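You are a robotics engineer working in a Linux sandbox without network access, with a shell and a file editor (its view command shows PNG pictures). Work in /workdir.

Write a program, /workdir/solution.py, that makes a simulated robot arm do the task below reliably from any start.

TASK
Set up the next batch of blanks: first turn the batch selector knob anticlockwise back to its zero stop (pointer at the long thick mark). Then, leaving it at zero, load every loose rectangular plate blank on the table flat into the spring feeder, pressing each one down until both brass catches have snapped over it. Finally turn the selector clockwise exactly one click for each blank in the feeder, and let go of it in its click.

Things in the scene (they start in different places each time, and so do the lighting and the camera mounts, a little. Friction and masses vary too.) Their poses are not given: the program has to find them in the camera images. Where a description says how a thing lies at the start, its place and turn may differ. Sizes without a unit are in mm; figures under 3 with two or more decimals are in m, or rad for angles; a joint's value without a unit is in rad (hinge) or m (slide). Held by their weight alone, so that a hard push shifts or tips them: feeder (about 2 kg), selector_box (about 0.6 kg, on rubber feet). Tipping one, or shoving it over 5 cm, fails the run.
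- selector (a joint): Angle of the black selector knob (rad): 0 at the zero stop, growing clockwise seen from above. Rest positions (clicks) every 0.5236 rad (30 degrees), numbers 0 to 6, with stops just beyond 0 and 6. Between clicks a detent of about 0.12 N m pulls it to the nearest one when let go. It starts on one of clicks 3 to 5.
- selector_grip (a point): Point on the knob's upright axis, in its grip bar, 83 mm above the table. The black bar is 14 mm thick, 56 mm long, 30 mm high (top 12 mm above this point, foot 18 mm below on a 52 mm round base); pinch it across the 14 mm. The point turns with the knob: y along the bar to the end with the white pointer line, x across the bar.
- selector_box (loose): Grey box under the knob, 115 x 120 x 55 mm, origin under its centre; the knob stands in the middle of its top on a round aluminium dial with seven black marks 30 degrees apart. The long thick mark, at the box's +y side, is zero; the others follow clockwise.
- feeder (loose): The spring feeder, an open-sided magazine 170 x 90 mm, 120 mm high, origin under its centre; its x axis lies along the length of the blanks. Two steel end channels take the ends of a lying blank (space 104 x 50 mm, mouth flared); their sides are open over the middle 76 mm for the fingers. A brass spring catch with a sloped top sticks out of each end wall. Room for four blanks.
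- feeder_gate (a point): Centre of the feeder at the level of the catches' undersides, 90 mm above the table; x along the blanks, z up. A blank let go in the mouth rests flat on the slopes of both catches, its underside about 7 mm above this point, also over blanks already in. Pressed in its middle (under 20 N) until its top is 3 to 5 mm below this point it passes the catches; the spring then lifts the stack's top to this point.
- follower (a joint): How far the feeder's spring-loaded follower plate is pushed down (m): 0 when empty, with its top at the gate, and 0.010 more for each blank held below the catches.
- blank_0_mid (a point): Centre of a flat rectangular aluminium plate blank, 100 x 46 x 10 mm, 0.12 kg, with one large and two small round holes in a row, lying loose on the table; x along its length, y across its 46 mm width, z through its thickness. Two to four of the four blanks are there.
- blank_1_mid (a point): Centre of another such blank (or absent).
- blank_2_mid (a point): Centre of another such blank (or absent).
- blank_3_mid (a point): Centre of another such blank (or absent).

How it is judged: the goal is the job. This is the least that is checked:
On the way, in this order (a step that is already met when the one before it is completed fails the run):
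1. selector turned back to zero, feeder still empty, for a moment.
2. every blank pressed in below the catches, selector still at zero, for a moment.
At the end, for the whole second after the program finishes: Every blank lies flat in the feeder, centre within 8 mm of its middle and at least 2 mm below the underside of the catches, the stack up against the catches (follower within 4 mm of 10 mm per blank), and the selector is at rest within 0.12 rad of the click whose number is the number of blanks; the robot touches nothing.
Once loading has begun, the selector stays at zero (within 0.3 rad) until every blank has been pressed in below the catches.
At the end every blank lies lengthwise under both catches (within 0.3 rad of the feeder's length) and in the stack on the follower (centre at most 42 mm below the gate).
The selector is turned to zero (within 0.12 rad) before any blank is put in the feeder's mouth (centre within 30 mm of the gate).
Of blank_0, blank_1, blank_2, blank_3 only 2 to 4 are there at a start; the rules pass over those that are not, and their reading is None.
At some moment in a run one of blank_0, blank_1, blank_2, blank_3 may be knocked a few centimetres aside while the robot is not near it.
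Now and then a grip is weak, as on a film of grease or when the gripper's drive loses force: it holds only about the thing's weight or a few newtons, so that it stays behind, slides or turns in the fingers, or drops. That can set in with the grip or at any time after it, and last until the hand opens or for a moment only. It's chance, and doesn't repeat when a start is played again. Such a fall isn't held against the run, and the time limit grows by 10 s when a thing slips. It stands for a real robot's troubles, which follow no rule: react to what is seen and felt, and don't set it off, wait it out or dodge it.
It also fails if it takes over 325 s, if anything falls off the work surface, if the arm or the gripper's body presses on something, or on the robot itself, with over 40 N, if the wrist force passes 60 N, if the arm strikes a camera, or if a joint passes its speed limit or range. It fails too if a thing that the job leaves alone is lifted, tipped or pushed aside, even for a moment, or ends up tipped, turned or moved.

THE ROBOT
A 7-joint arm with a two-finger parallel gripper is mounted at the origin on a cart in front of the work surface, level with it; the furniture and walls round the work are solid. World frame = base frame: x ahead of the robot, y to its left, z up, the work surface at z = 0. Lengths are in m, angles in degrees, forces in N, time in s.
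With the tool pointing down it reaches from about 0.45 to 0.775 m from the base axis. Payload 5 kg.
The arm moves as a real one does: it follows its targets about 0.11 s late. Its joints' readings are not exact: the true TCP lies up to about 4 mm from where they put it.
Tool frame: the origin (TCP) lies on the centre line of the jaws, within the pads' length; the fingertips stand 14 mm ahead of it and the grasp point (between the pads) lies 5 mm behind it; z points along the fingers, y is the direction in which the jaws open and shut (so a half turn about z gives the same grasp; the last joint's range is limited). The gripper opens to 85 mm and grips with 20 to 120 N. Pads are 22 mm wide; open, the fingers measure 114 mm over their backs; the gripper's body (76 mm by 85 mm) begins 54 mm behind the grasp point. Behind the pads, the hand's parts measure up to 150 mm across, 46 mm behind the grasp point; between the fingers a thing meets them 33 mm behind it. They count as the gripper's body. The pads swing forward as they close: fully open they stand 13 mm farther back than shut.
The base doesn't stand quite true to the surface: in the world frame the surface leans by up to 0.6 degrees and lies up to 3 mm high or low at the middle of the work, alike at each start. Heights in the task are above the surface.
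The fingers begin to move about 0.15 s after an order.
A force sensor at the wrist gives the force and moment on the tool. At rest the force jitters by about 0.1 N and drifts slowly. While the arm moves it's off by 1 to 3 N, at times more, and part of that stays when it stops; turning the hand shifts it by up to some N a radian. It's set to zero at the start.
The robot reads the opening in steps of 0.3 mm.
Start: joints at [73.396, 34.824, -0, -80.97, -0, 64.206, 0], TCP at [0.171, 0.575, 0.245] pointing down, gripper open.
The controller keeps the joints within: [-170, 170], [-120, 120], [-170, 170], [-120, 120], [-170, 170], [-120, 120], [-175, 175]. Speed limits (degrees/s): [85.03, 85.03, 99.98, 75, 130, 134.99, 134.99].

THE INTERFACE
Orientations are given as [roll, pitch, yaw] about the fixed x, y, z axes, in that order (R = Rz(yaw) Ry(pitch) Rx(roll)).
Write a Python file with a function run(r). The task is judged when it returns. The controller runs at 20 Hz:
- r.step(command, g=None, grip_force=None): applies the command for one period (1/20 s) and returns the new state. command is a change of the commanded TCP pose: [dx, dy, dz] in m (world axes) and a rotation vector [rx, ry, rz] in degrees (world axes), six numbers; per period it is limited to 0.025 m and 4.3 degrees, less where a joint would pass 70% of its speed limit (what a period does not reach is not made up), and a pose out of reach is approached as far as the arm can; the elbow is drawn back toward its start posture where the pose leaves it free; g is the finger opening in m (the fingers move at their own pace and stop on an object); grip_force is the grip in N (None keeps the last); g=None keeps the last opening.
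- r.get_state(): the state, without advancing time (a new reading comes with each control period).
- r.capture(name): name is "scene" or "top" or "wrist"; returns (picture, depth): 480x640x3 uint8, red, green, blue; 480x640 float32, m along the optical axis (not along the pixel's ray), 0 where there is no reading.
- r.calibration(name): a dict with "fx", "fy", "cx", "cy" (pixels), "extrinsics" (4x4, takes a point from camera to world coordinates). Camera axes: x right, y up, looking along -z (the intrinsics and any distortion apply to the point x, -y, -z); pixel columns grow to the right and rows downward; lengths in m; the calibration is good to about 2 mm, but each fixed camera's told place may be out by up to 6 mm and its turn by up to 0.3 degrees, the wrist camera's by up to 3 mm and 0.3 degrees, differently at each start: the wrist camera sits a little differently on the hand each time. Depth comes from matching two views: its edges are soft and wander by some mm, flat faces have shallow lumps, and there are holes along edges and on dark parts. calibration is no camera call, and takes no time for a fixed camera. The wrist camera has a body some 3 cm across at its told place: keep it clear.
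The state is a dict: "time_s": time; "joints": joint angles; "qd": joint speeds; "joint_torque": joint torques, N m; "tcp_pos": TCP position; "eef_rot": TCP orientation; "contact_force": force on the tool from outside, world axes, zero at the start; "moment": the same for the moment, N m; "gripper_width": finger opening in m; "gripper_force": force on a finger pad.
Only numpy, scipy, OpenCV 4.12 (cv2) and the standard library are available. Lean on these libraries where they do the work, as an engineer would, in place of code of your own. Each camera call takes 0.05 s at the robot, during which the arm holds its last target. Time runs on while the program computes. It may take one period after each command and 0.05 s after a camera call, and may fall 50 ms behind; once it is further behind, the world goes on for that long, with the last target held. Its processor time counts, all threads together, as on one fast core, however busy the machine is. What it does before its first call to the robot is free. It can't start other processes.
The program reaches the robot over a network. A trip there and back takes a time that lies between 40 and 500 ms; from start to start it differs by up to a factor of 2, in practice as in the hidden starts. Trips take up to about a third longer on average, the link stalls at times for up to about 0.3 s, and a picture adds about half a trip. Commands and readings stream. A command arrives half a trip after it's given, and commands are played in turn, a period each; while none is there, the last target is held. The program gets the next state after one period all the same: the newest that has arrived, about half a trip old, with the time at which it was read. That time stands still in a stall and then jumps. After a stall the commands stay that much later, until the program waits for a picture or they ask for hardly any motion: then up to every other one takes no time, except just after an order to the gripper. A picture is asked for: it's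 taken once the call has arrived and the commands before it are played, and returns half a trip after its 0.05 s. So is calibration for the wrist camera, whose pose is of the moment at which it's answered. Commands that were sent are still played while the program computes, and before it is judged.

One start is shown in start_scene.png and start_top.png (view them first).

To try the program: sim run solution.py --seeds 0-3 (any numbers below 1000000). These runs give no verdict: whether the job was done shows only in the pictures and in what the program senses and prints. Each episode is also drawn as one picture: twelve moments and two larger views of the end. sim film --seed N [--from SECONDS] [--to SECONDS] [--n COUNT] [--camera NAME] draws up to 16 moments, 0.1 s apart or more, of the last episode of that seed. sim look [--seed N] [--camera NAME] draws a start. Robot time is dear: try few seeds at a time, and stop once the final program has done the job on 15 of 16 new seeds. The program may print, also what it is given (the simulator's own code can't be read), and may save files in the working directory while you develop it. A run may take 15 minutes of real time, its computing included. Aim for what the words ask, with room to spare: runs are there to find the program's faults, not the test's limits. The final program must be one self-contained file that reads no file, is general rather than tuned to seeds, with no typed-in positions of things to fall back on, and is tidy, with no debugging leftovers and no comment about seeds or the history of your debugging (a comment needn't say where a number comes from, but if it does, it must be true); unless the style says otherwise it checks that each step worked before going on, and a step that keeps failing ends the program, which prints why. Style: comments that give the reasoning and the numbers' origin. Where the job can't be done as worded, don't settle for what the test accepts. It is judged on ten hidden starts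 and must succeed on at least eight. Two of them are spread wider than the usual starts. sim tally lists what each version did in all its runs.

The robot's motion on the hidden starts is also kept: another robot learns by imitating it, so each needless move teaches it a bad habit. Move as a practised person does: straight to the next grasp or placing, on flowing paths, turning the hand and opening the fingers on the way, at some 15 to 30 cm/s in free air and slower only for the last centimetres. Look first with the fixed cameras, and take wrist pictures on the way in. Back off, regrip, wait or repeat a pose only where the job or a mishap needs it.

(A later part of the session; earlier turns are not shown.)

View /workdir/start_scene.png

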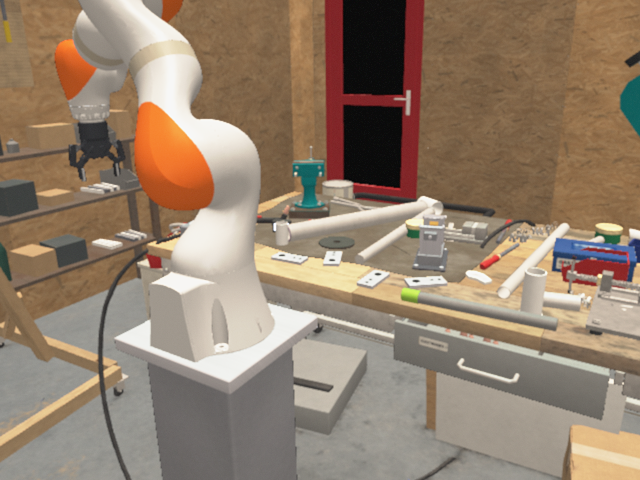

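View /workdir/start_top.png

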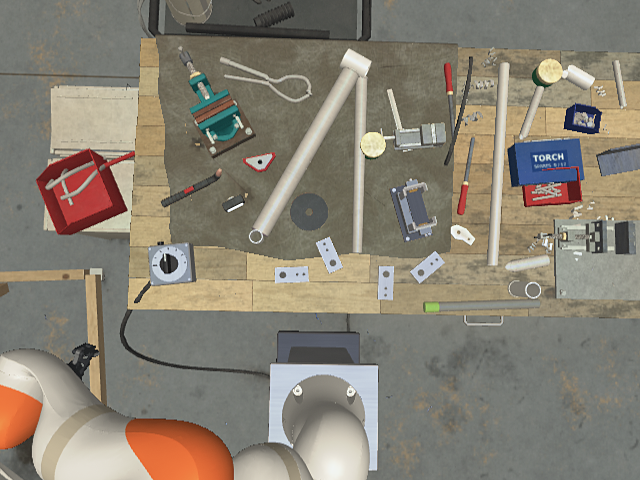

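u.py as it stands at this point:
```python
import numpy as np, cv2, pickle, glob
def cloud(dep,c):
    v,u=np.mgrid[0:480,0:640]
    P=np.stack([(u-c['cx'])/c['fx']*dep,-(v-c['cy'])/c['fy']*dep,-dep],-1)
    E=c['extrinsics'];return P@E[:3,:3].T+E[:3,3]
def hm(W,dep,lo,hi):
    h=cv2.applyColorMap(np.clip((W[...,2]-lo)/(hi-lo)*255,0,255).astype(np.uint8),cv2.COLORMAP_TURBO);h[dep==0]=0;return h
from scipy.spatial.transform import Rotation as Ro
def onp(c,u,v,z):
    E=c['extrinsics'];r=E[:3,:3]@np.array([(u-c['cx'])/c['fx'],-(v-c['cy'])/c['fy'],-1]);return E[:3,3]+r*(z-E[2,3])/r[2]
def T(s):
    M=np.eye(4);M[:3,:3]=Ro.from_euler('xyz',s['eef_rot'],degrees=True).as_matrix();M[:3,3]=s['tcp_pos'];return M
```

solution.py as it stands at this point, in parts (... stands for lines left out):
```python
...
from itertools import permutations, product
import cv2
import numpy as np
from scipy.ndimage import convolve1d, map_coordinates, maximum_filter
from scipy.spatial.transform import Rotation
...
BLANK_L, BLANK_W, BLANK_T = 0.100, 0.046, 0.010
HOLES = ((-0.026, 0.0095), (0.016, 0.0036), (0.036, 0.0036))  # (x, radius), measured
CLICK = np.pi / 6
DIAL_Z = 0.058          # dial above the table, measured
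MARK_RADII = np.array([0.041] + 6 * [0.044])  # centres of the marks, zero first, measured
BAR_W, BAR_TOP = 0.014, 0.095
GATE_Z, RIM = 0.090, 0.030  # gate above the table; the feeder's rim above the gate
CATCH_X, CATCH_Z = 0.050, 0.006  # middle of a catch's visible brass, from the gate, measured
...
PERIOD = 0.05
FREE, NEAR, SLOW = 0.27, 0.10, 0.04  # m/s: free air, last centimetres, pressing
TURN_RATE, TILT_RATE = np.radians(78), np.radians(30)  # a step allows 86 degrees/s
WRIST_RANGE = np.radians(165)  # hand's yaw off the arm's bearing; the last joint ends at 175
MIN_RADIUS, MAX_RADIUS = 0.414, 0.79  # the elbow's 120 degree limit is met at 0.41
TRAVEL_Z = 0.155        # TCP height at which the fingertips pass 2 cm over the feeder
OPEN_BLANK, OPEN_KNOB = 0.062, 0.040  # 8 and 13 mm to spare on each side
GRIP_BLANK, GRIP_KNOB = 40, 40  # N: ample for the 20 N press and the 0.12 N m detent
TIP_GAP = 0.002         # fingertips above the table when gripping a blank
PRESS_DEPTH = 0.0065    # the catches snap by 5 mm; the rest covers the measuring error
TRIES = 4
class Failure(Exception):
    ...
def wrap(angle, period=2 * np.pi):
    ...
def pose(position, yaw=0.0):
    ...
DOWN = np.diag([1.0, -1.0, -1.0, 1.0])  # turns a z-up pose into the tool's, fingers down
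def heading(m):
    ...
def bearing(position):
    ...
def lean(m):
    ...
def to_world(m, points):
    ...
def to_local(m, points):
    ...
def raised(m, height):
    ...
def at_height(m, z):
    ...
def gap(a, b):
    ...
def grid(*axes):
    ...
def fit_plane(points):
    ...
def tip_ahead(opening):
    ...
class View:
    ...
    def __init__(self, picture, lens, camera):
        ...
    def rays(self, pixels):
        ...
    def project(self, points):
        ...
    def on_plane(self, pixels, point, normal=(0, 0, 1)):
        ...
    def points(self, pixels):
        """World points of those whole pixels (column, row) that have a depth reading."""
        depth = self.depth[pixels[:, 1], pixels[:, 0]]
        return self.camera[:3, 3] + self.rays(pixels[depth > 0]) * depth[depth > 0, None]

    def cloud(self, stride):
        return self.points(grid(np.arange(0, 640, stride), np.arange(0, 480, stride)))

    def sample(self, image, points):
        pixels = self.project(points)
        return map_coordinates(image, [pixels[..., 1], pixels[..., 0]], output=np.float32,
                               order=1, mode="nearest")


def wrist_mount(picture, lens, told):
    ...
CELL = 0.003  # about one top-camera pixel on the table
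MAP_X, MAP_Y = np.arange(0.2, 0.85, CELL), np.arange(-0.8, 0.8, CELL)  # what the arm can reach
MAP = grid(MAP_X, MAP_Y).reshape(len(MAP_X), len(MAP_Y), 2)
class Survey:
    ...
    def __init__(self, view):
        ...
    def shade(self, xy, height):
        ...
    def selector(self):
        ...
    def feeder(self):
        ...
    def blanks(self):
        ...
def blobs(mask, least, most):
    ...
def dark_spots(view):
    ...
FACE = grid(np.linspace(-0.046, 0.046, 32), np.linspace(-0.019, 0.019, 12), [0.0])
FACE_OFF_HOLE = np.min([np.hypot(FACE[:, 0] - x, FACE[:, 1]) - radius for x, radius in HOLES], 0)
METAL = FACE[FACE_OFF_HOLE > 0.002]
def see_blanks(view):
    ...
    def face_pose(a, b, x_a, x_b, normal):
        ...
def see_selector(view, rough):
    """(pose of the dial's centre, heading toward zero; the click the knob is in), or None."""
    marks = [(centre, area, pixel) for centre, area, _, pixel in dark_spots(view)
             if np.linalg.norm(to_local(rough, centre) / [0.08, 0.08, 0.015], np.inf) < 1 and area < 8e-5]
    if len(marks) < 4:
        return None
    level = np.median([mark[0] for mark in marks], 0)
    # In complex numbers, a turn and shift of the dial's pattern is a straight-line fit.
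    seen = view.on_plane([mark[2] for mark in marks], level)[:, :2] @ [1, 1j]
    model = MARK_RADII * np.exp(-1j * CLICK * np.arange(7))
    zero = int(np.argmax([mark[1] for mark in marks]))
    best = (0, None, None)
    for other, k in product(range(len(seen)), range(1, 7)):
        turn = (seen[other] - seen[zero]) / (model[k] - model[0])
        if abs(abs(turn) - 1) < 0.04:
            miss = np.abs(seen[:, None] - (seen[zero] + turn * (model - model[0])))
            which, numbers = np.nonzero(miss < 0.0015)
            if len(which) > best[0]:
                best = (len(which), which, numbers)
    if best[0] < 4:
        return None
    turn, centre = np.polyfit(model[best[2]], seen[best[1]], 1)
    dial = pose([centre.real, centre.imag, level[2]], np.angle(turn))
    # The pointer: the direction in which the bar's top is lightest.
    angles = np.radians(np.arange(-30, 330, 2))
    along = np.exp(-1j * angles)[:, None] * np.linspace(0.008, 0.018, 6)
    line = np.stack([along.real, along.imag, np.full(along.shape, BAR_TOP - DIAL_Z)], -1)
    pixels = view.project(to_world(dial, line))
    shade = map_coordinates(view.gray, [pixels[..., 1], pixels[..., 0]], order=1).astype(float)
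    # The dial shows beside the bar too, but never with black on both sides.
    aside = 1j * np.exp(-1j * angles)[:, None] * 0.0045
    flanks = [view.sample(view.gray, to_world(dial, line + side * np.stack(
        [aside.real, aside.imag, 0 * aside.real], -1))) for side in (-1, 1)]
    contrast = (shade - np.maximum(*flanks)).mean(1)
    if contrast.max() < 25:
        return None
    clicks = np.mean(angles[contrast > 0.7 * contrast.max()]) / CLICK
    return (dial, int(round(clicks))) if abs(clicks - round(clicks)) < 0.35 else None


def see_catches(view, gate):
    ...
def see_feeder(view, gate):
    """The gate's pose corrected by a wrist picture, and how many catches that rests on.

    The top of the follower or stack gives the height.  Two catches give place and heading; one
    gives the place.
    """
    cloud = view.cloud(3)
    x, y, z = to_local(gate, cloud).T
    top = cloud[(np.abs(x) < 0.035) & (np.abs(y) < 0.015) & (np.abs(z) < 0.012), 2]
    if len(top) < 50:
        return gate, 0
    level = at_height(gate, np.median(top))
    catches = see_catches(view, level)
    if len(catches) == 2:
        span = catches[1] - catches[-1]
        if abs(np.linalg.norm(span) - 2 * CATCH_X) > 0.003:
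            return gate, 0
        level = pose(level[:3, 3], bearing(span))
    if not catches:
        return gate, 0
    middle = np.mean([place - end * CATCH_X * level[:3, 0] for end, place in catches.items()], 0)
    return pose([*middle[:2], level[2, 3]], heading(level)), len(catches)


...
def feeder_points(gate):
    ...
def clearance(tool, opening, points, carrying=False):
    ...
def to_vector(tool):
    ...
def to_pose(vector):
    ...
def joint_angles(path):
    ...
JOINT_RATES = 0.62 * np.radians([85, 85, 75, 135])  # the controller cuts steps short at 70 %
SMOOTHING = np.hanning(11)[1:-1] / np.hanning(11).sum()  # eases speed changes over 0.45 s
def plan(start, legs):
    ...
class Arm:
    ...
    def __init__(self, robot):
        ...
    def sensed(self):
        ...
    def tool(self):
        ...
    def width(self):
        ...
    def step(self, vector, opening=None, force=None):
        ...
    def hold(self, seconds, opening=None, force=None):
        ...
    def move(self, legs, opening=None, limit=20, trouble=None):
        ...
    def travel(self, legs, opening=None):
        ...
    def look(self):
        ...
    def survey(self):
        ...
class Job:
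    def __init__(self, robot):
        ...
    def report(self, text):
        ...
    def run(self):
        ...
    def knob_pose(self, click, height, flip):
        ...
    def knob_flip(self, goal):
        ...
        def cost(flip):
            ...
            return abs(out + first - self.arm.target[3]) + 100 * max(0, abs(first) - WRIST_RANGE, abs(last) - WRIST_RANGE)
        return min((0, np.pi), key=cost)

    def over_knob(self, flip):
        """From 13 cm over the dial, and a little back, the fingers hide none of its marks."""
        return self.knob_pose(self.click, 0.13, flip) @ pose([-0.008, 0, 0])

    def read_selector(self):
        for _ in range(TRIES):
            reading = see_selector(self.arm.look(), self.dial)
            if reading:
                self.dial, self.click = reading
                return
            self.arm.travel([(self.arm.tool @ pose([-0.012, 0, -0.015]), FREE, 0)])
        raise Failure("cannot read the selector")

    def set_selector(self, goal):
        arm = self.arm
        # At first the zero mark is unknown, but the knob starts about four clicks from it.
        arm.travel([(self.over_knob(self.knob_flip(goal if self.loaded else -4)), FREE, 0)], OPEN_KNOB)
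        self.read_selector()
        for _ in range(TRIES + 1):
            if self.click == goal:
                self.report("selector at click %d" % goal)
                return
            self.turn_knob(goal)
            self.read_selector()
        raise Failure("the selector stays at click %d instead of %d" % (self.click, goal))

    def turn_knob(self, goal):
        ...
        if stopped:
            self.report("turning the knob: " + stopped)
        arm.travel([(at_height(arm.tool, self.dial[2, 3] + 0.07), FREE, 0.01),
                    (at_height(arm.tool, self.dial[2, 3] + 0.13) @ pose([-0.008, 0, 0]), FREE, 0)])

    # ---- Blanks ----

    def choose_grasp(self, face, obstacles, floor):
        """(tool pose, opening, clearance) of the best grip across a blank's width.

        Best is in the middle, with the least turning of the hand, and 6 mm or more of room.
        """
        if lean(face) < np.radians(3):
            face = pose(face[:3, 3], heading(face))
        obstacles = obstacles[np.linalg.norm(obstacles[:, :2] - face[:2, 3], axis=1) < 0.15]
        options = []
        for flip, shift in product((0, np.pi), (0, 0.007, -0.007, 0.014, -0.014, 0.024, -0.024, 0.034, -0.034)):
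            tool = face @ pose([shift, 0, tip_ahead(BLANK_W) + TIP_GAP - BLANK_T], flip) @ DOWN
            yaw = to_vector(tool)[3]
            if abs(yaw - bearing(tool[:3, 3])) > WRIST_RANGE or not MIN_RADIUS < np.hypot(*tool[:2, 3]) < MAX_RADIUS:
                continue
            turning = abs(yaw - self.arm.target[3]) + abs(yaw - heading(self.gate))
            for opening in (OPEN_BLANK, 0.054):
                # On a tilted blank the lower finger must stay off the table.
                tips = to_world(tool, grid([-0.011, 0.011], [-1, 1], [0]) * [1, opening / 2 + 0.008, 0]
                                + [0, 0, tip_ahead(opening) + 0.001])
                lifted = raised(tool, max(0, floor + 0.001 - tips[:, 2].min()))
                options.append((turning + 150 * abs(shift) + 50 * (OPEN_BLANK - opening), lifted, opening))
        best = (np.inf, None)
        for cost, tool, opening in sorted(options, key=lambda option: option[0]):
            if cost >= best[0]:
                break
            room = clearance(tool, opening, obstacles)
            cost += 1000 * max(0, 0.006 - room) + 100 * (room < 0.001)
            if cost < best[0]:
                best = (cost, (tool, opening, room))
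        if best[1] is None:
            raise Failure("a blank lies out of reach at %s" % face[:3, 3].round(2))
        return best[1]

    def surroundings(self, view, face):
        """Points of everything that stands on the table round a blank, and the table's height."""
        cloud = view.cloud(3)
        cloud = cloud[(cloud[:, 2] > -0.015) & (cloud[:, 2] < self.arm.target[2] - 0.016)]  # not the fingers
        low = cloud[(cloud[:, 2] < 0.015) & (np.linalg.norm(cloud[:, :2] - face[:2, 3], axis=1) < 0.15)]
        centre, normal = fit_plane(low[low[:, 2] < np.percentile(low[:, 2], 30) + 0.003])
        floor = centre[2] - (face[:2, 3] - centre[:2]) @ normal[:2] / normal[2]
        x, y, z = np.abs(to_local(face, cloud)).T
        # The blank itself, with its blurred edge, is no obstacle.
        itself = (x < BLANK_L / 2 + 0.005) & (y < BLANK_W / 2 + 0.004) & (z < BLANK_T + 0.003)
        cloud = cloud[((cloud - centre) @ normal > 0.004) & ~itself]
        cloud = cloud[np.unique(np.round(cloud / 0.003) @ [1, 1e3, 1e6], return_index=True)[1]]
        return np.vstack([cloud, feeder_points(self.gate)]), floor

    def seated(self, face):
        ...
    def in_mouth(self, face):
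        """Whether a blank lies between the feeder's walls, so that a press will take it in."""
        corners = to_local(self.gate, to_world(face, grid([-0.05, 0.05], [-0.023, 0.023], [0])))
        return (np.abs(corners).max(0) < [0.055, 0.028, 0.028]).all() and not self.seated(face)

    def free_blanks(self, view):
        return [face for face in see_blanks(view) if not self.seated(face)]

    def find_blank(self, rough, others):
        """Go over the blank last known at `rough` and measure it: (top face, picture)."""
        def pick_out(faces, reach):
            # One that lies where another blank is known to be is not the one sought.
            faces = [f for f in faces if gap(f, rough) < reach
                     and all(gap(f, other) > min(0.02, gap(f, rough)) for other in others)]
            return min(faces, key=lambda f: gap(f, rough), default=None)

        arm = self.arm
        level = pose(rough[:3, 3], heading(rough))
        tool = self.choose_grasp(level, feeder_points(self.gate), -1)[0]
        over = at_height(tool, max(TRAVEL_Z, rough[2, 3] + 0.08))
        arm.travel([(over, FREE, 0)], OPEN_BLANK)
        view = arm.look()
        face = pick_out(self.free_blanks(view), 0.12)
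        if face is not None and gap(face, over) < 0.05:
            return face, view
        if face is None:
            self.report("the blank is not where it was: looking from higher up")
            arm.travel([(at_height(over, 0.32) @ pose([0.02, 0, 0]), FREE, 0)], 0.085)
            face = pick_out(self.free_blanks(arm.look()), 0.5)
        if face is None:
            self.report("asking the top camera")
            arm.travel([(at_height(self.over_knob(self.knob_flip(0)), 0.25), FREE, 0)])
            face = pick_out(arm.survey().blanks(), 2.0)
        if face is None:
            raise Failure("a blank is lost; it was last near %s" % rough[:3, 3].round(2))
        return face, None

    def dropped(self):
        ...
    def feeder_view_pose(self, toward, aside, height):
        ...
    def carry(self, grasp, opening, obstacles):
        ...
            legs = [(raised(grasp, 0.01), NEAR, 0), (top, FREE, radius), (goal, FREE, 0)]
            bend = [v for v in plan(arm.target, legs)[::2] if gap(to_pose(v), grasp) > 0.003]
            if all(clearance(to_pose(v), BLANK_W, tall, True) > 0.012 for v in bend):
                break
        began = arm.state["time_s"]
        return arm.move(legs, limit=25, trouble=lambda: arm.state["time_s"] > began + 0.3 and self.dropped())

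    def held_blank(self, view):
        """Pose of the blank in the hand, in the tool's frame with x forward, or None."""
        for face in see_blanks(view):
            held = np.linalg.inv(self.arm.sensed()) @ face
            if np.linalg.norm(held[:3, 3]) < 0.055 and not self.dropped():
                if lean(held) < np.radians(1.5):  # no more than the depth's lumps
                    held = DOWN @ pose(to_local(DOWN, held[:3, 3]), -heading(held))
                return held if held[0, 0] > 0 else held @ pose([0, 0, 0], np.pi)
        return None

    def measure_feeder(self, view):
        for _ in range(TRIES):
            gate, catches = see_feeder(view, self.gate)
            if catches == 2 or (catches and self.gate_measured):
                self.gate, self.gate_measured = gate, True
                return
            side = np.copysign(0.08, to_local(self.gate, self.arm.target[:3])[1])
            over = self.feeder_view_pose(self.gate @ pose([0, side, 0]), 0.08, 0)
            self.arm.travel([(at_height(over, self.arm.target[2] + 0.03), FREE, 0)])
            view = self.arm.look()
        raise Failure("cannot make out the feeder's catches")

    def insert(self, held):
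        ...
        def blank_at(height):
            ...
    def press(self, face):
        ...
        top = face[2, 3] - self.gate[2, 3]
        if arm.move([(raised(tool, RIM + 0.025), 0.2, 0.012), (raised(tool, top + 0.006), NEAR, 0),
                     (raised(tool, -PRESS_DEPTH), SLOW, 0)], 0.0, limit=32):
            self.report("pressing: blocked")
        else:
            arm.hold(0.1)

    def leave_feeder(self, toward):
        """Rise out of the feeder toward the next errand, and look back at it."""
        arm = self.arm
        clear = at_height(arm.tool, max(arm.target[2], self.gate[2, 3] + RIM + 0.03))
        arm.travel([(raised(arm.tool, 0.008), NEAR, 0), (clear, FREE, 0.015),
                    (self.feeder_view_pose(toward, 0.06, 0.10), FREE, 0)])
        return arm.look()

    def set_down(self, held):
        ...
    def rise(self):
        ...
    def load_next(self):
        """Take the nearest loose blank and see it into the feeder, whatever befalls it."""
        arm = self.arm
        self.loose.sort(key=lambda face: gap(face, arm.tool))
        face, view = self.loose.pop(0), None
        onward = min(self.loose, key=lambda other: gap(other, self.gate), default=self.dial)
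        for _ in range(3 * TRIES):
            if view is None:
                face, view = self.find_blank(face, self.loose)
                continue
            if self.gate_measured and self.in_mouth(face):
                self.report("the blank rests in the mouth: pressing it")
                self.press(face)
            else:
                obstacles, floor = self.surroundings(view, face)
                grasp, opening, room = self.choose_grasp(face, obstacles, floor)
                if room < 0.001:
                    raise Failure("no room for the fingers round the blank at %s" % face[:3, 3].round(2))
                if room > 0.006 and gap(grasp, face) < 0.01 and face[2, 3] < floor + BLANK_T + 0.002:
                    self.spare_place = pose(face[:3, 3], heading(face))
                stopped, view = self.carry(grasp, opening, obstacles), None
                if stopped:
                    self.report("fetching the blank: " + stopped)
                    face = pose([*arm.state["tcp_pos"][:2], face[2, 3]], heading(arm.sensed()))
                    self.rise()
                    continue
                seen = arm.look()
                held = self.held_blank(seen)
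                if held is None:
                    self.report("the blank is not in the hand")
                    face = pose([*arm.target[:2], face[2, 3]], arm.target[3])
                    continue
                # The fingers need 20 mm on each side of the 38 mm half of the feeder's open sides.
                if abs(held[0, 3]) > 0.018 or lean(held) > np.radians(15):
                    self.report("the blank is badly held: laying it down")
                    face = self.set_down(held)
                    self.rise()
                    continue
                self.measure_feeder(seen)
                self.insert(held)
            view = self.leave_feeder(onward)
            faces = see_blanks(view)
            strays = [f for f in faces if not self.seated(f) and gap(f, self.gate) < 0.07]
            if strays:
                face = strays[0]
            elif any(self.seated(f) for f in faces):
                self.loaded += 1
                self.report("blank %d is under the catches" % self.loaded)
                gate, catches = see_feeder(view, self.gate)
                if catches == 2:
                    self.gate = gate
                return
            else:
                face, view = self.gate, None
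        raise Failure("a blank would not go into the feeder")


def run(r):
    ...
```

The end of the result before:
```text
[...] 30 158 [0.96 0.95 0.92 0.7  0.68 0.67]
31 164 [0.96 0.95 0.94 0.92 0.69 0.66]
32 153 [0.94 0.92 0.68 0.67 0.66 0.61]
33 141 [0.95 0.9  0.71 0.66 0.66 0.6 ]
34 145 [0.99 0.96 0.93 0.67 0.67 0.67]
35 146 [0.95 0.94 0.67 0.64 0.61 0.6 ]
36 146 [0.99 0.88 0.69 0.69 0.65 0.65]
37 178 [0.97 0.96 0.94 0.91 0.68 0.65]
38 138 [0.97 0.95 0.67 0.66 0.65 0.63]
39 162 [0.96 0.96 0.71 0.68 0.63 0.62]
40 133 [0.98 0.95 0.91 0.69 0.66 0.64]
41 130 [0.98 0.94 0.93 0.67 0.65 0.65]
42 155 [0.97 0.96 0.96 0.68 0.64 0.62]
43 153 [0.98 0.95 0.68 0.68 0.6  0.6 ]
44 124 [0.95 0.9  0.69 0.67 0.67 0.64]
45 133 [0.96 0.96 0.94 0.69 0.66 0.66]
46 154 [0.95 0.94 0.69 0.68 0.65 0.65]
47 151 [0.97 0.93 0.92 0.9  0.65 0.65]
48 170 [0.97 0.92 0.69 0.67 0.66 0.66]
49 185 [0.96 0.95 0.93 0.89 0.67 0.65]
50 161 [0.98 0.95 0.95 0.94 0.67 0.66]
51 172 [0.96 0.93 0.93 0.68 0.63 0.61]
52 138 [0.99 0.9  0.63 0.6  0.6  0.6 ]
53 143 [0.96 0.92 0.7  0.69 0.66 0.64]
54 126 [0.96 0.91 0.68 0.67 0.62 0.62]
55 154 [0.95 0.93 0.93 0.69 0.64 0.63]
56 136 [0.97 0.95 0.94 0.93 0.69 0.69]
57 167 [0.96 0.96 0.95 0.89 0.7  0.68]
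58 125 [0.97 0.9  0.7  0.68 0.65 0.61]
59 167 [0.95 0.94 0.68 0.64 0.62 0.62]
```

```bash
cd /workdir; python3 - <<'E'
s=open('solution.py').read()
s=s.replace("""    if len(marks) < 4:
        return None
""","""    # The zero mark covers 46 mm2 and the others 11 (measured).
    if len(marks) < 4 or max(mark[1] for mark in marks) < 2.5e-5:
        return None
""")
open('solution.py','w').write(s)
E
cat > wrap.txt <<'E'

# ---- dev wrapper
import pickle as _p, traceback as _tb
_run=run
def _d(m): return np.r_[m[:3,3]*1000,np.degrees([heading(m),lean(m)])].round(1)
np.set_printoptions(suppress=True,linewidth=170)
LOG=[];PICS=[]
class _R:
    def __init__(s,r): s.r=r
    def __getattr__(s,n): return getattr(s.r,n)
    def capture(s,n):
        p=s.r.capture(n);PICS.append((n,p,s.r.get_state(),s.r.calibration(n) if n!='wrist' else None));return p
_st=Arm.step
def _step(s,v,o=None,f=None):
    _st(s,v,o,f);LOG.append((v.copy(),o,s.state))
Arm.step=_step
def _spy(cls,name,fmt):
    f=getattr(cls,name)
    def g(s,*a,**k):
        o=f(s,*a,**k);print('      %.1f'%s.arm.state['time_s'],name,fmt(s,a,o));return o
    setattr(cls,name,g)
if VERBOSE:
    _spy(Job,'held_blank',lambda s,a,o:o is not None and (_d(o),s.arm.width,round(s.arm.state['gripper_force'],1)))
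    _spy(Job,'measure_feeder',lambda s,a,o:_d(s.gate))
    _spy(Job,'read_selector',lambda s,a,o:(_d(s.dial),s.click))
    _spy(Job,'find_blank',lambda s,a,o:(_d(a[0]),_d(o[0])))
    _spy(Job,'choose_grasp',lambda s,a,o:(_d(o[0]),o[1],round(o[2]*1000,1),round(a[2]*1000,1)))
    _spy(Job,'leave_feeder',lambda s,a,o:([_d(np.linalg.inv(s.gate)@f) for f in see_blanks(o) if gap(f,s.gate)<.08],_d(see_feeder(o,s.gate)[0]),see_feeder(o,s.gate)[1]))
_ai=Arm.__init__;ARM=[]
def _i(s,r): _ai(s,r);ARM.append(s)
Arm.__init__=_i
def run(r):
    r=_R(r)
    try: _run(HOOK(r))
    except Exception: print(_tb.format_exc())
    tag='%06d'%(int(abs(PICS[1][3]['extrinsics'][0,3])*1e8)%1000000);print('tag',tag)
    _p.dump(dict(log=LOG,pics=PICS,lens=ARM[0].lens,mount=ARM[0].mount),open('data/r%s.pkl'%tag,'wb'))
E
cat > dev.sh <<'E'
#!/bin/bash
# dev.sh seeds verbose [hookfile]
(cat solution.py; echo "VERBOSE=${2:-1}"; echo "HOOK=lambda r:r"; cat wrap.txt; [ -n "$3" ] && cat $3) > dev.py
sim run dev.py --seeds $1
E
chmod +x dev.sh; ./dev.sh 0
```

```text
seed 0: ran (10.04 s, 0.29 s of it while the program computed)
  peaks (forces smoothed over 0.04 s; joint_speed as a share of its limit): {'wrist_N': 8.82, 'joint_speed': 0.5}
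  printed:
          2.7 read_selector (array([386.3, 437.2,  59.3,  92.2,   0. ]), 4)
          7.3 read_selector (array([385.6, 436. ,  59. ,  92.2,   0. ]), 0)
      7.3 s  selector at click 0
          7.3 choose_grasp (array([421. , 225.3,  15.3, 108. ,   0. ]), 0.062, inf, -1000)
          8.7 find_blank (array([421. , 225.3,  11.7, -72. ,   0. ]), array([417. , 220.1,  10.4, -74.1,   0.4]))
          8.7 choose_grasp (array([407.7, 252.8,  14. , 105.9,   0. ]), 0.062, np.float64(-11.2), np.float64(0.7))
    Stopped: no room for the fingers round the blank at [0.42 0.22 0.01]
    tag 253564
seed 0 drawn, picture: /workdir/pics/film_4_0.png
1 run
```

```bash
cd /workdir; cat >> u.py <<'E'
def load(tag):
    import solution as S
    D=pickle.load(open('data/r%s.pkl'%tag,'rb'))
    D['V']=[S.View(p,D['lens'],T(s)@D['mount']) if n=='wrist' else S.View(p,c,c['extrinsics']) for n,p,s,c in D['pics']]
    return D
def sheet(tag,idx=None,cols=3):
    D=pickle.load(open('data/r%s.pkl'%tag,'rb'));P=D['pics'];P=[(i,P[i]) for i in (idx or range(len(P)))]
    im=[cv2.putText(p[1][0][...,::-1].copy(),'%d t=%.1f'%(i,p[2]['time_s']),(5,25),0,.8,(0,0,255),2) for i,p in P]
    while len(im)%cols: im.append(im[0]*0)
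    cv2.imwrite('m.png',np.vstack([np.hstack(im[i:i+cols]) for i in range(0,len(im),cols)]))
def trace(tag,a,b,k=1):
    D=pickle.load(open('data/r%s.pkl'%tag,'rb'));np.set_printoptions(suppress=True,linewidth=170)
    for v,o,s in D['log'][::k]:
        if a<=s['time_s']<=b: print('%.2f'%s['time_s'],(v[:3]*1000).round(1),round(np.degrees(v[3]),1),(s['tcp_pos']*1000).round(1),s['eef_rot'][2].round(1),s['contact_force'].round(1),s['moment'].round(2),round(s['gripper_width']*1000,1),round(s['gripper_force'],1))
E
python3 -c "
from u import *
import solution as S
sheet('253564',[2,3,4]);trace('253564',3.4,7,2)
D=load('253564');v=D['V'][4];f=[f for f in S.see_blanks(v) if f[1,3]>.2][0]
j=S.Job.__new__(S.Job);j.gate=S.pose([.54,-.28,.09]);j.arm=type('A',(),{'target':[0,0,.155]})
ob,fl=j.surroundings(v,f);L=S.to_local(f,ob);L=L[(abs(L[:,0])<.06)&(abs(L[:,1])<.06)];print(len(L),(L[::max(1,len(L)//30)]*1000).round())
"
```

View /workdir/m.png

```text
3.49 [386.3 437.2  89. ] -27.8 [386.3 437.1 101. ] -27.8 [ 2.1 -3.  -1.2] [-0.11 -0.06 -0.03] 39.9 0.0
3.58 [386.3 437.2  87.4] -27.8 [386.2 437.   93. ] -27.8 [ 1.8 -3.6 -1. ] [-0.12 -0.06 -0.03] 39.9 0.0
3.69 [386.3 437.2  87.3] -27.8 [386.3 437.   88.5] -27.8 [ 1.9 -3.7 -0.6] [-0.12 -0.07 -0.04] 39.9 0.0
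3.79 [386.3 437.2  87.3] -27.8 [386.3 437.1  87.4] -27.8 [ 1.9 -3.5 -0.2] [-0.12 -0.07 -0.03] 39.9 0.0
3.89 [386.3 437.2  87.3] -27.8 [386.3 437.1  87.2] -27.8 [ 1.9 -3.4 -0.1] [-0.12 -0.06 -0.04] 39.9 0.0
3.98 [386.3 437.2  87.3] -27.8 [386.3 437.1  87.3] -27.8 [ 1.9 -3.5 -0.1] [-0.12 -0.06 -0.04] 30.4 0.0
4.09 [386.3 437.2  87.3] -27.8 [386.3 437.1  87.2] -27.8 [ 0.3 -9.1  6.1] [-1.78  0.41 -0.07] 14.3 4.7
4.19 [386.3 437.2  87.3] -26.6 [386.2 436.9  87.4] -27.8 [-0.6 -8.3  7. ] [-0.98  0.4  -0.04] 13.2 41.0
4.29 [386.3 437.2  87.3] -22.7 [386.2 436.9  87.3] -27.3 [-0.6 -8.2  6.8] [-1.    0.38 -0.06] 13.2 41.0
4.38 [386.3 437.2  87.3] -16.1 [386.2 436.9  87.3] -25.3 [-1.  -7.9  6.7] [-1.01  0.37 -0.12] 13.2 41.0
4.48 [386.3 437.2  87.3] -8.3 [386.2 436.8  87.3] -20.6 [-0.4 -7.7  6.5] [-0.98  0.37 -0.2 ] 13.2 41.0
4.59 [386.3 437.2  87.3] -0.5 [386.2 436.8  87.3] -13.2 [-0.  -7.7  5.9] [-0.95  0.39 -0.1 ] 13.2 40.9
4.69 [386.3 437.2  87.3] 7.3 [386.2 436.8  87.3] -5.5 [-1.  -8.3  6.1] [-0.93  0.41  0.03] 13.2 40.8
4.79 [386.3 437.2  87.3] 15.1 [386.1 436.8  87.2] 2.3 [-0.8 -7.5  4.9] [-0.92  0.42 -0.07] 13.2 40.7
4.88 [386.3 437.2  87.3] 22.9 [386.1 436.8  87.2] 9.4 [-0.5 -7.8  5.3] [-0.95  0.47 -0.19] 13.2 40.7
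4.99 [386.3 437.2  87.3] 30.7 [386.1 436.7  87.2] 17.8 [-0.2 -7.2  4.5] [-1.    0.49 -0.06] 13.2 40.6
5.09 [386.3 437.2  87.3] 38.5 [386.1 436.7  87.1] 25.7 [-1.5 -6.9  2.9] [-1.01  0.48  0.05] 13.2 40.5
5.18 [386.3 437.2  87.3] 46.3 [386.1 436.7  87.1] 32.8 [-1.3 -8.   2.7] [-1.01  0.48 -0.07] 13.2 40.4
5.28 [386.3 437.2  87.3] 54.1 [386.1 436.7  87.1] 39.9 [-1.3 -7.4  2.5] [-1.    0.48 -0.18] 13.2 40.4
5.38 [386.3 437.2  87.3] 61.9 [386.  436.7  87.1] 48.4 [-1.6 -6.2  1.8] [-0.99  0.46 -0.04] 13.2 40.2
5.48 [386.3 437.2  87.3] 69.7 [386.  436.7  87.1] 56.2 [-1.9 -7.   1.4] [-1.    0.42  0.05] 13.2 40.2
5.59 [386.3 437.2  87.3] 77.4 [386.2 436.6  87.1] 64.6 [-2.4 -5.7  1. ] [-0.98  0.42 -0.1 ] 13.2 40.1
5.68 [386.3 437.2  87.3] 84.6 [386.1 436.6  87.1] 71.8 [-1.3 -5.5  0.7] [-0.97  0.41 -0.16] 13.2 40.0
5.79 [386.3 437.2  87.3] 89.7 [386.2 436.6  87.1] 80.0 [-1.8 -6.7 -0.3] [-0.94  0.4   0.01] 13.2 39.9
5.88 [386.3 437.2  87.3] 91.8 [386.2 436.6  87.1] 85.9 [-2.1 -6.4 -0.5] [-0.92  0.41  0.08] 13.2 39.9
5.99 [386.3 437.2  87.3] 92.2 [386.1 436.6  87. ] 90.3 [-1.9 -5.4 -1.2] [-0.91  0.43  0.04] 13.2 39.9
6.09 [386.3 437.2  87.3] 92.2 [386.2 436.6  87. ] 91.8 [-2.2 -5.2 -2.1] [-0.82  0.38  0.  ] 13.2 39.8
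6.19 [386.3 437.2  87.3] 92.2 [386.1 436.6  87. ] 92.1 [-2.2 -5.4 -2. ] [-0.84  0.36 -0.  ] 13.2 39.8
6.29 [386.3 437.2  88.7] 92.2 [386.3 437.   87.2] 92.1 [-1.   0.1  0.1] [ 0.01  0.03 -0.  ] 24.1 0.0
6.39 [386.3 437.1  97.1] 92.2 [386.2 437.1  87.7] 92.2 [-0.9  0.  -0.6] [-0.    0.02  0.  ] 38.7 0.0
6.49 [386.3 436.6 115.7] 92.2 [386.2 437.   91.6] 92.2 [-1.4  0.2 -2.3] [ 0.01  0.03 -0.  ] 39.9 0.0
6.59 [386.4 434.9 141. ] 92.2 [386.2 436.7 103.9] 92.2 [-1.2 -0.2 -2.6] [ 0.01  0.03 -0.  ] 39.9 0.0
6.69 [386.5 432.3 165.3] 92.2 [386.3 435.9 125. ] 92.2 [ 0.9  0.4 -0.4] [0.02 0.02 0.01] 39.9 0.0
6.79 [386.6 430.2 181.7] 92.2 [386.6 434.  149.9] 92.2 [-1.  -0.4  0.3] [0.01 0.03 0.  ] 39.9 0.0
6.89 [386.6 429.3 188.3] 92.2 [386.7 431.6 171.2] 92.2 [-0.8 -0.4  2.7] [-0.    0.04  0.01] 39.9 0.0
6.98 [386.6 429.2 189.3] 92.2 [386.8 430.1 183.2] 92.2 [-0.7 -0.1  2.1] [-0.01  0.03 -0.  ] 39.9 0.0
24 [[ 51. -49.  20.]
 [ 48. -46.  33.]
 [ 17. -52. 101.]
 [  9. -43. 101.]
 [ 37.  48. 103.]
 [ 15.  43. 108.]
 [  1. -31. 114.]
 [ 14. -52. 115.]
 [ 12. -30. 115.]
 [ 20.  42. 117.]
 [ 23. -31. 118.]
 [  6. -47. 119.]
 [ -2. -38. 118.]
 [ 16.  41. 120.]
 [ 34. -34. 123.]
 [ 28. -32. 123.]
 [ 25. -32. 121.]
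 [  0. -39. 123.]
 [ -3. -37. 124.]
 [ -4.  49. 125.]
 [ 42. -36. 127.]
 [ 22. -31. 127.]
 [  5. -28. 127.]
 [ -7. -34. 128.]]
```

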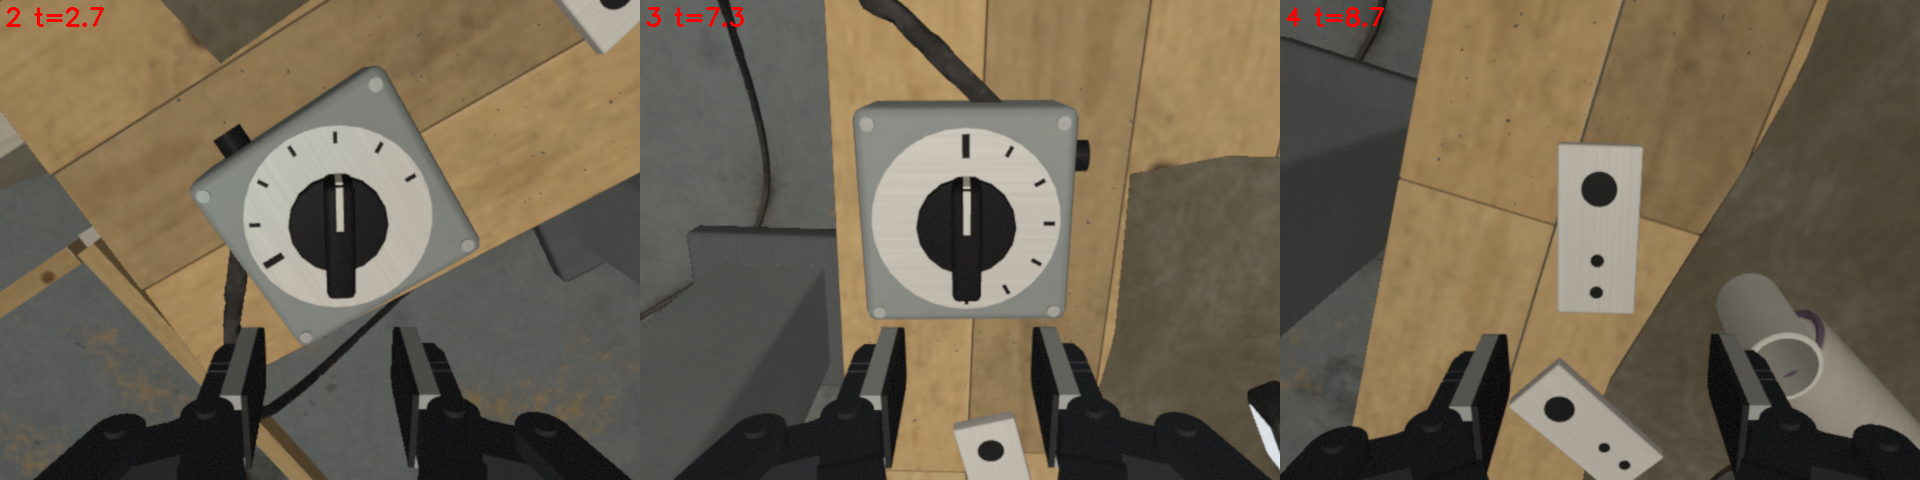

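```bash
cd /workdir; python3 - <<'E'
s=open('solution.py').read()
s=s.replace("""    def sample(self, image, points):""","""    def solid_cloud(self, stride):
        \"\"\"The cloud without the false points that trail behind the edges of near things.\"\"\"
        nearest = cv2.erode(np.where(self.depth > 0, self.depth, np.float32(9)), np.ones((17, 17)))
        rows, columns = np.nonzero((self.depth < nearest + 0.015)[::stride, ::stride])
        return self.points(stride * np.c_[columns, rows])

    def sample(self, image, points):""")
s=s.replace("""        cloud = view.cloud(3)
        cloud = cloud[(cloud[:, 2] > -0.015) & (cloud[:, 2] < self.arm.target[2] - 0.016)]""","""        cloud = view.solid_cloud(3)
        cloud = cloud[(cloud[:, 2] > -0.015) & (cloud[:, 2] < self.arm.target[2] - 0.032)]""")
open('solution.py','w').write(s)
E
python3 -c "
from u import *
import solution as S
D=load('253564');v=D['V'][4];f=[f for f in S.see_blanks(v) if f[1,3]>.2][0]
j=S.Job.__new__(S.Job);j.gate=S.pose([.54,-.28,.09]);j.arm=type('A',(),{'target':[0,0,.155]})
ob,fl=j.surroundings(v,f);L=S.to_local(f,ob);L=L[(abs(L[:,0])<.06)&(abs(L[:,1])<.06)];print(len(L),(L[::max(1,len(L)//30)]*1000).round())
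" && ./dev.sh 0
```

```text
0 []
seed 0: stopped at 10.35 s: the force at the wrist passed 60 N (10.35 s, 0.32 s of it while the program computed)
  peaks (forces smoothed over 0.04 s; joint_speed as a share of its limit): {'wrist_N': 60.79, 'joint_speed': 0.5}
  printed:
          2.7 read_selector (array([386.3, 437.2,  59.3,  92.2,   0. ]), 4)
          7.3 read_selector (array([385.6, 436. ,  59. ,  92.2,   0. ]), 0)
      7.3 s  selector at click 0
          7.3 choose_grasp (array([421. , 225.3,  15.3, 108. ,   0. ]), 0.062, inf, -1000)
          8.7 find_blank (array([421. , 225.3,  11.7, -72. ,   0. ]), array([417. , 220.1,  10.4, -74.1,   0.4]))
          8.7 choose_grasp (array([417. , 220.1,  14. , 105.9,   0. ]), 0.062, np.float64(8.6), np.float64(0.7))
     10.3 s  fetching the blank: blocked
seed 0 drawn, picture: /workdir/pics/film_5_0.png
1 run
```

```bash
cd /workdir; ls -t data | head -2; sim film --seed 0 --from 9.4 --to 10.35 --n 9 --camera wrist
```

```text
r253564.pkl
ex1.pkl
picture: /workdir/pics/part_0_0.png
```

View /workdir/pics/part_0_0.png

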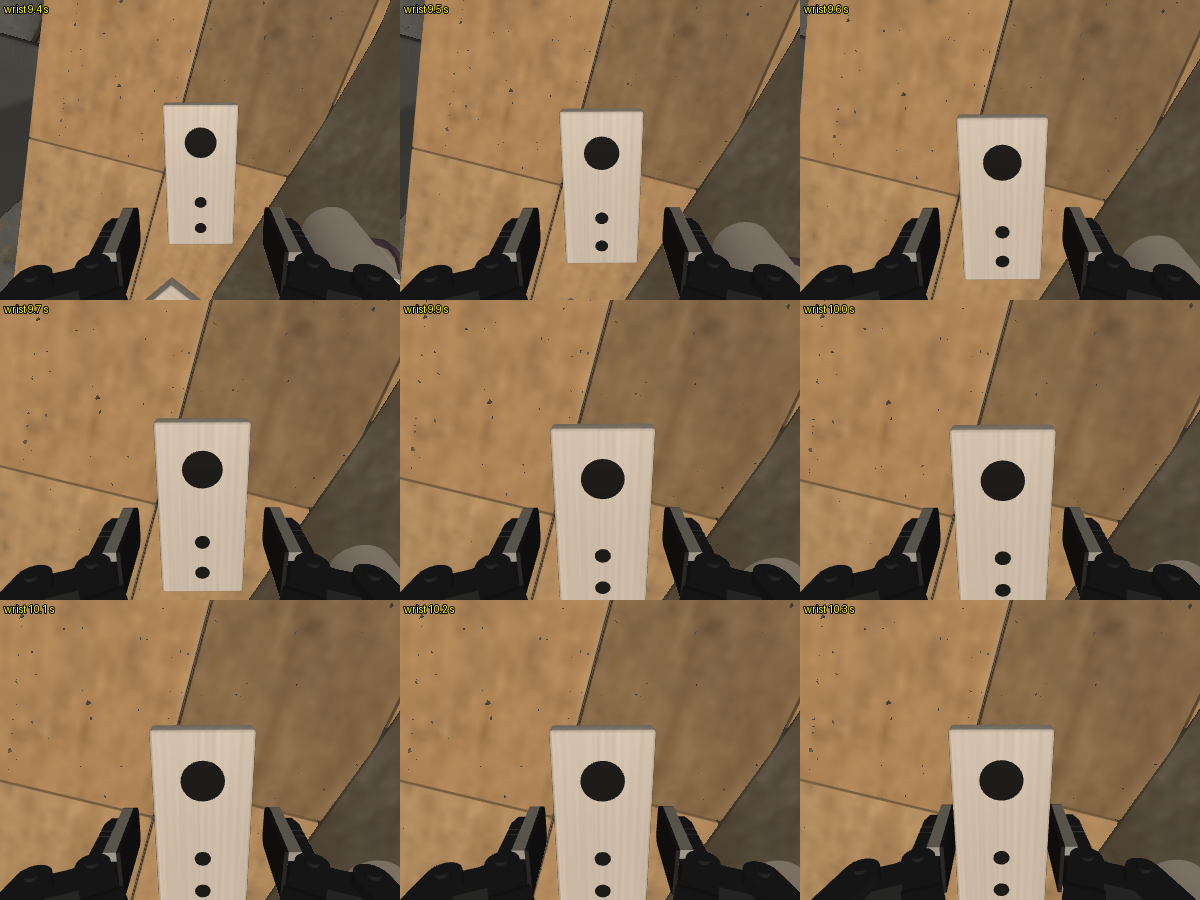

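```bash
cd /workdir; python3 - <<'E'
s=open('wrap.txt').read()
s=s.replace("""    except Exception: print(_tb.format_exc())
    tag=""","""    except BaseException: print(_tb.format_exc()[-600:])
    tag=""")
open('wrap.txt','w').write(s)
E
cat > touch.txt <<'E'
def _touch(self):
    arm=self.arm
    print('mount',_d(arm.mount))
    # free wood between selector and blanks
    cand=grid(np.arange(.40,.47,.01),np.arange(-.1,.3,.01));cand=cand[np.hypot(*cand.T)>.44]
    d=np.min([np.linalg.norm(cand-b[:2,3],axis=1) for b in self.loose+[self.dial,pose([.52,.2,0]),pose([.5,-.07,0])]],0)
    p=pose([*cand[d.argmax()],0],0)@DOWN;print(_d(p),d.max())
    arm.travel([(at_height(p,.155),FREE,0)],.046)
    for z in (.155,.05):
        arm.travel([(at_height(p,z),FREE,0)]);c=arm.look().solid_cloud(2);c=c[(np.linalg.norm(c[:,:2]-p[:2,3],axis=1)<.03)&(c[:,2]<.015)];fl=np.median(c[:,2]);print('floor',fl)
    for w in (0.,.046,.062):
        arm.travel([(at_height(p,fl+tip_ahead(w)+.005),FREE,0)],w);arm.hold(.6);f0=arm.state['contact_force'][2];out=[]
        for i in range(60):
            arm.step(arm.target-[0,0,.0002,0,0,0]);f=arm.state['contact_force'][2]-f0
            if f>.6: out.append((round((arm.state['tcp_pos'][2]-fl)*1000,2),round((arm.target[2]-fl)*1000,2),round(f,1)))
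            if f>6:break
        print(w,arm.width,round(tip_ahead(w)*1000,2),np.array(out).tolist())
        arm.travel([(raised(arm.tool,.012),FREE,0)])
Job.run=_touch
E
./dev.sh 0-2 0 touch.txt
```

```text
seed 0: ran (8.87 s, 0.37 s of it while the program computed)
  peaks (forces smoothed over 0.04 s; joint_speed as a share of its limit): {'wrist_N': 45.99, 'joint_speed': 0.49}
  printed:
    mount [  86.    -0.6 -125.7   90.2   19.1]
    [440.  -0.   0.   0.   0.] 0.0910093407899927
    floor -0.0009646159275198407
    floor -0.000650129983421982
    0.0 0.0 14.0 [[16.52, 15.8, 13.8]]
    Stopped: the hand met something in its way near [ 0.44 -0.    0.02]
    tag 253564
seed 1: ran (12.74 s, 0.31 s of it while the program computed)
  peaks (forces smoothed over 0.04 s; joint_speed as a share of its limit): {'wrist_N': 30.45, 'joint_speed': 0.4}
  printed:
    mount [  85.5    2.3 -126.    90.1   19.1]
    [400. 270.   0.   0.   0.] 0.13892443989449793
    floor 0.001829807282012319
    floor 0.0017698487702351995
    0.0 0.0 14.0 [[16.09, 15.4, 14.9]]
    0.046 0.045919999999999996 11.56 [[13.84, 13.16, 9.8]]
    0.062 0.061992 8.32 [[10.63, 9.92, 11.3]]
    tag 228572
seed 2: ran (8.67 s, 0.39 s of it while the program computed)
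  peaks (forces smoothed over 0.04 s; joint_speed as a share of its limit): {'wrist_N': 49.0, 'joint_speed': 0.33}
  printed:
    mount [  86.6   -0.3 -126.9   89.9   19.1]
    [440. 290.   0.   0.   0.] 0.1159088043550516
    floor 0.0034585870171726374
    floor 0.002786044259620618
    0.0 0.0 14.0 [[15.09, 14.0, 11.7]]
    Stopped: the hand met something in its way near [0.44 0.29 0.02]
    tag 872485
seed 0 drawn, picture: /workdir/pics/film_8_0.png
seed 1 drawn, picture: /workdir/pics/film_8_1.png
seed 2 drawn, picture: /workdir/pics/film_8_2.png
3 run
```

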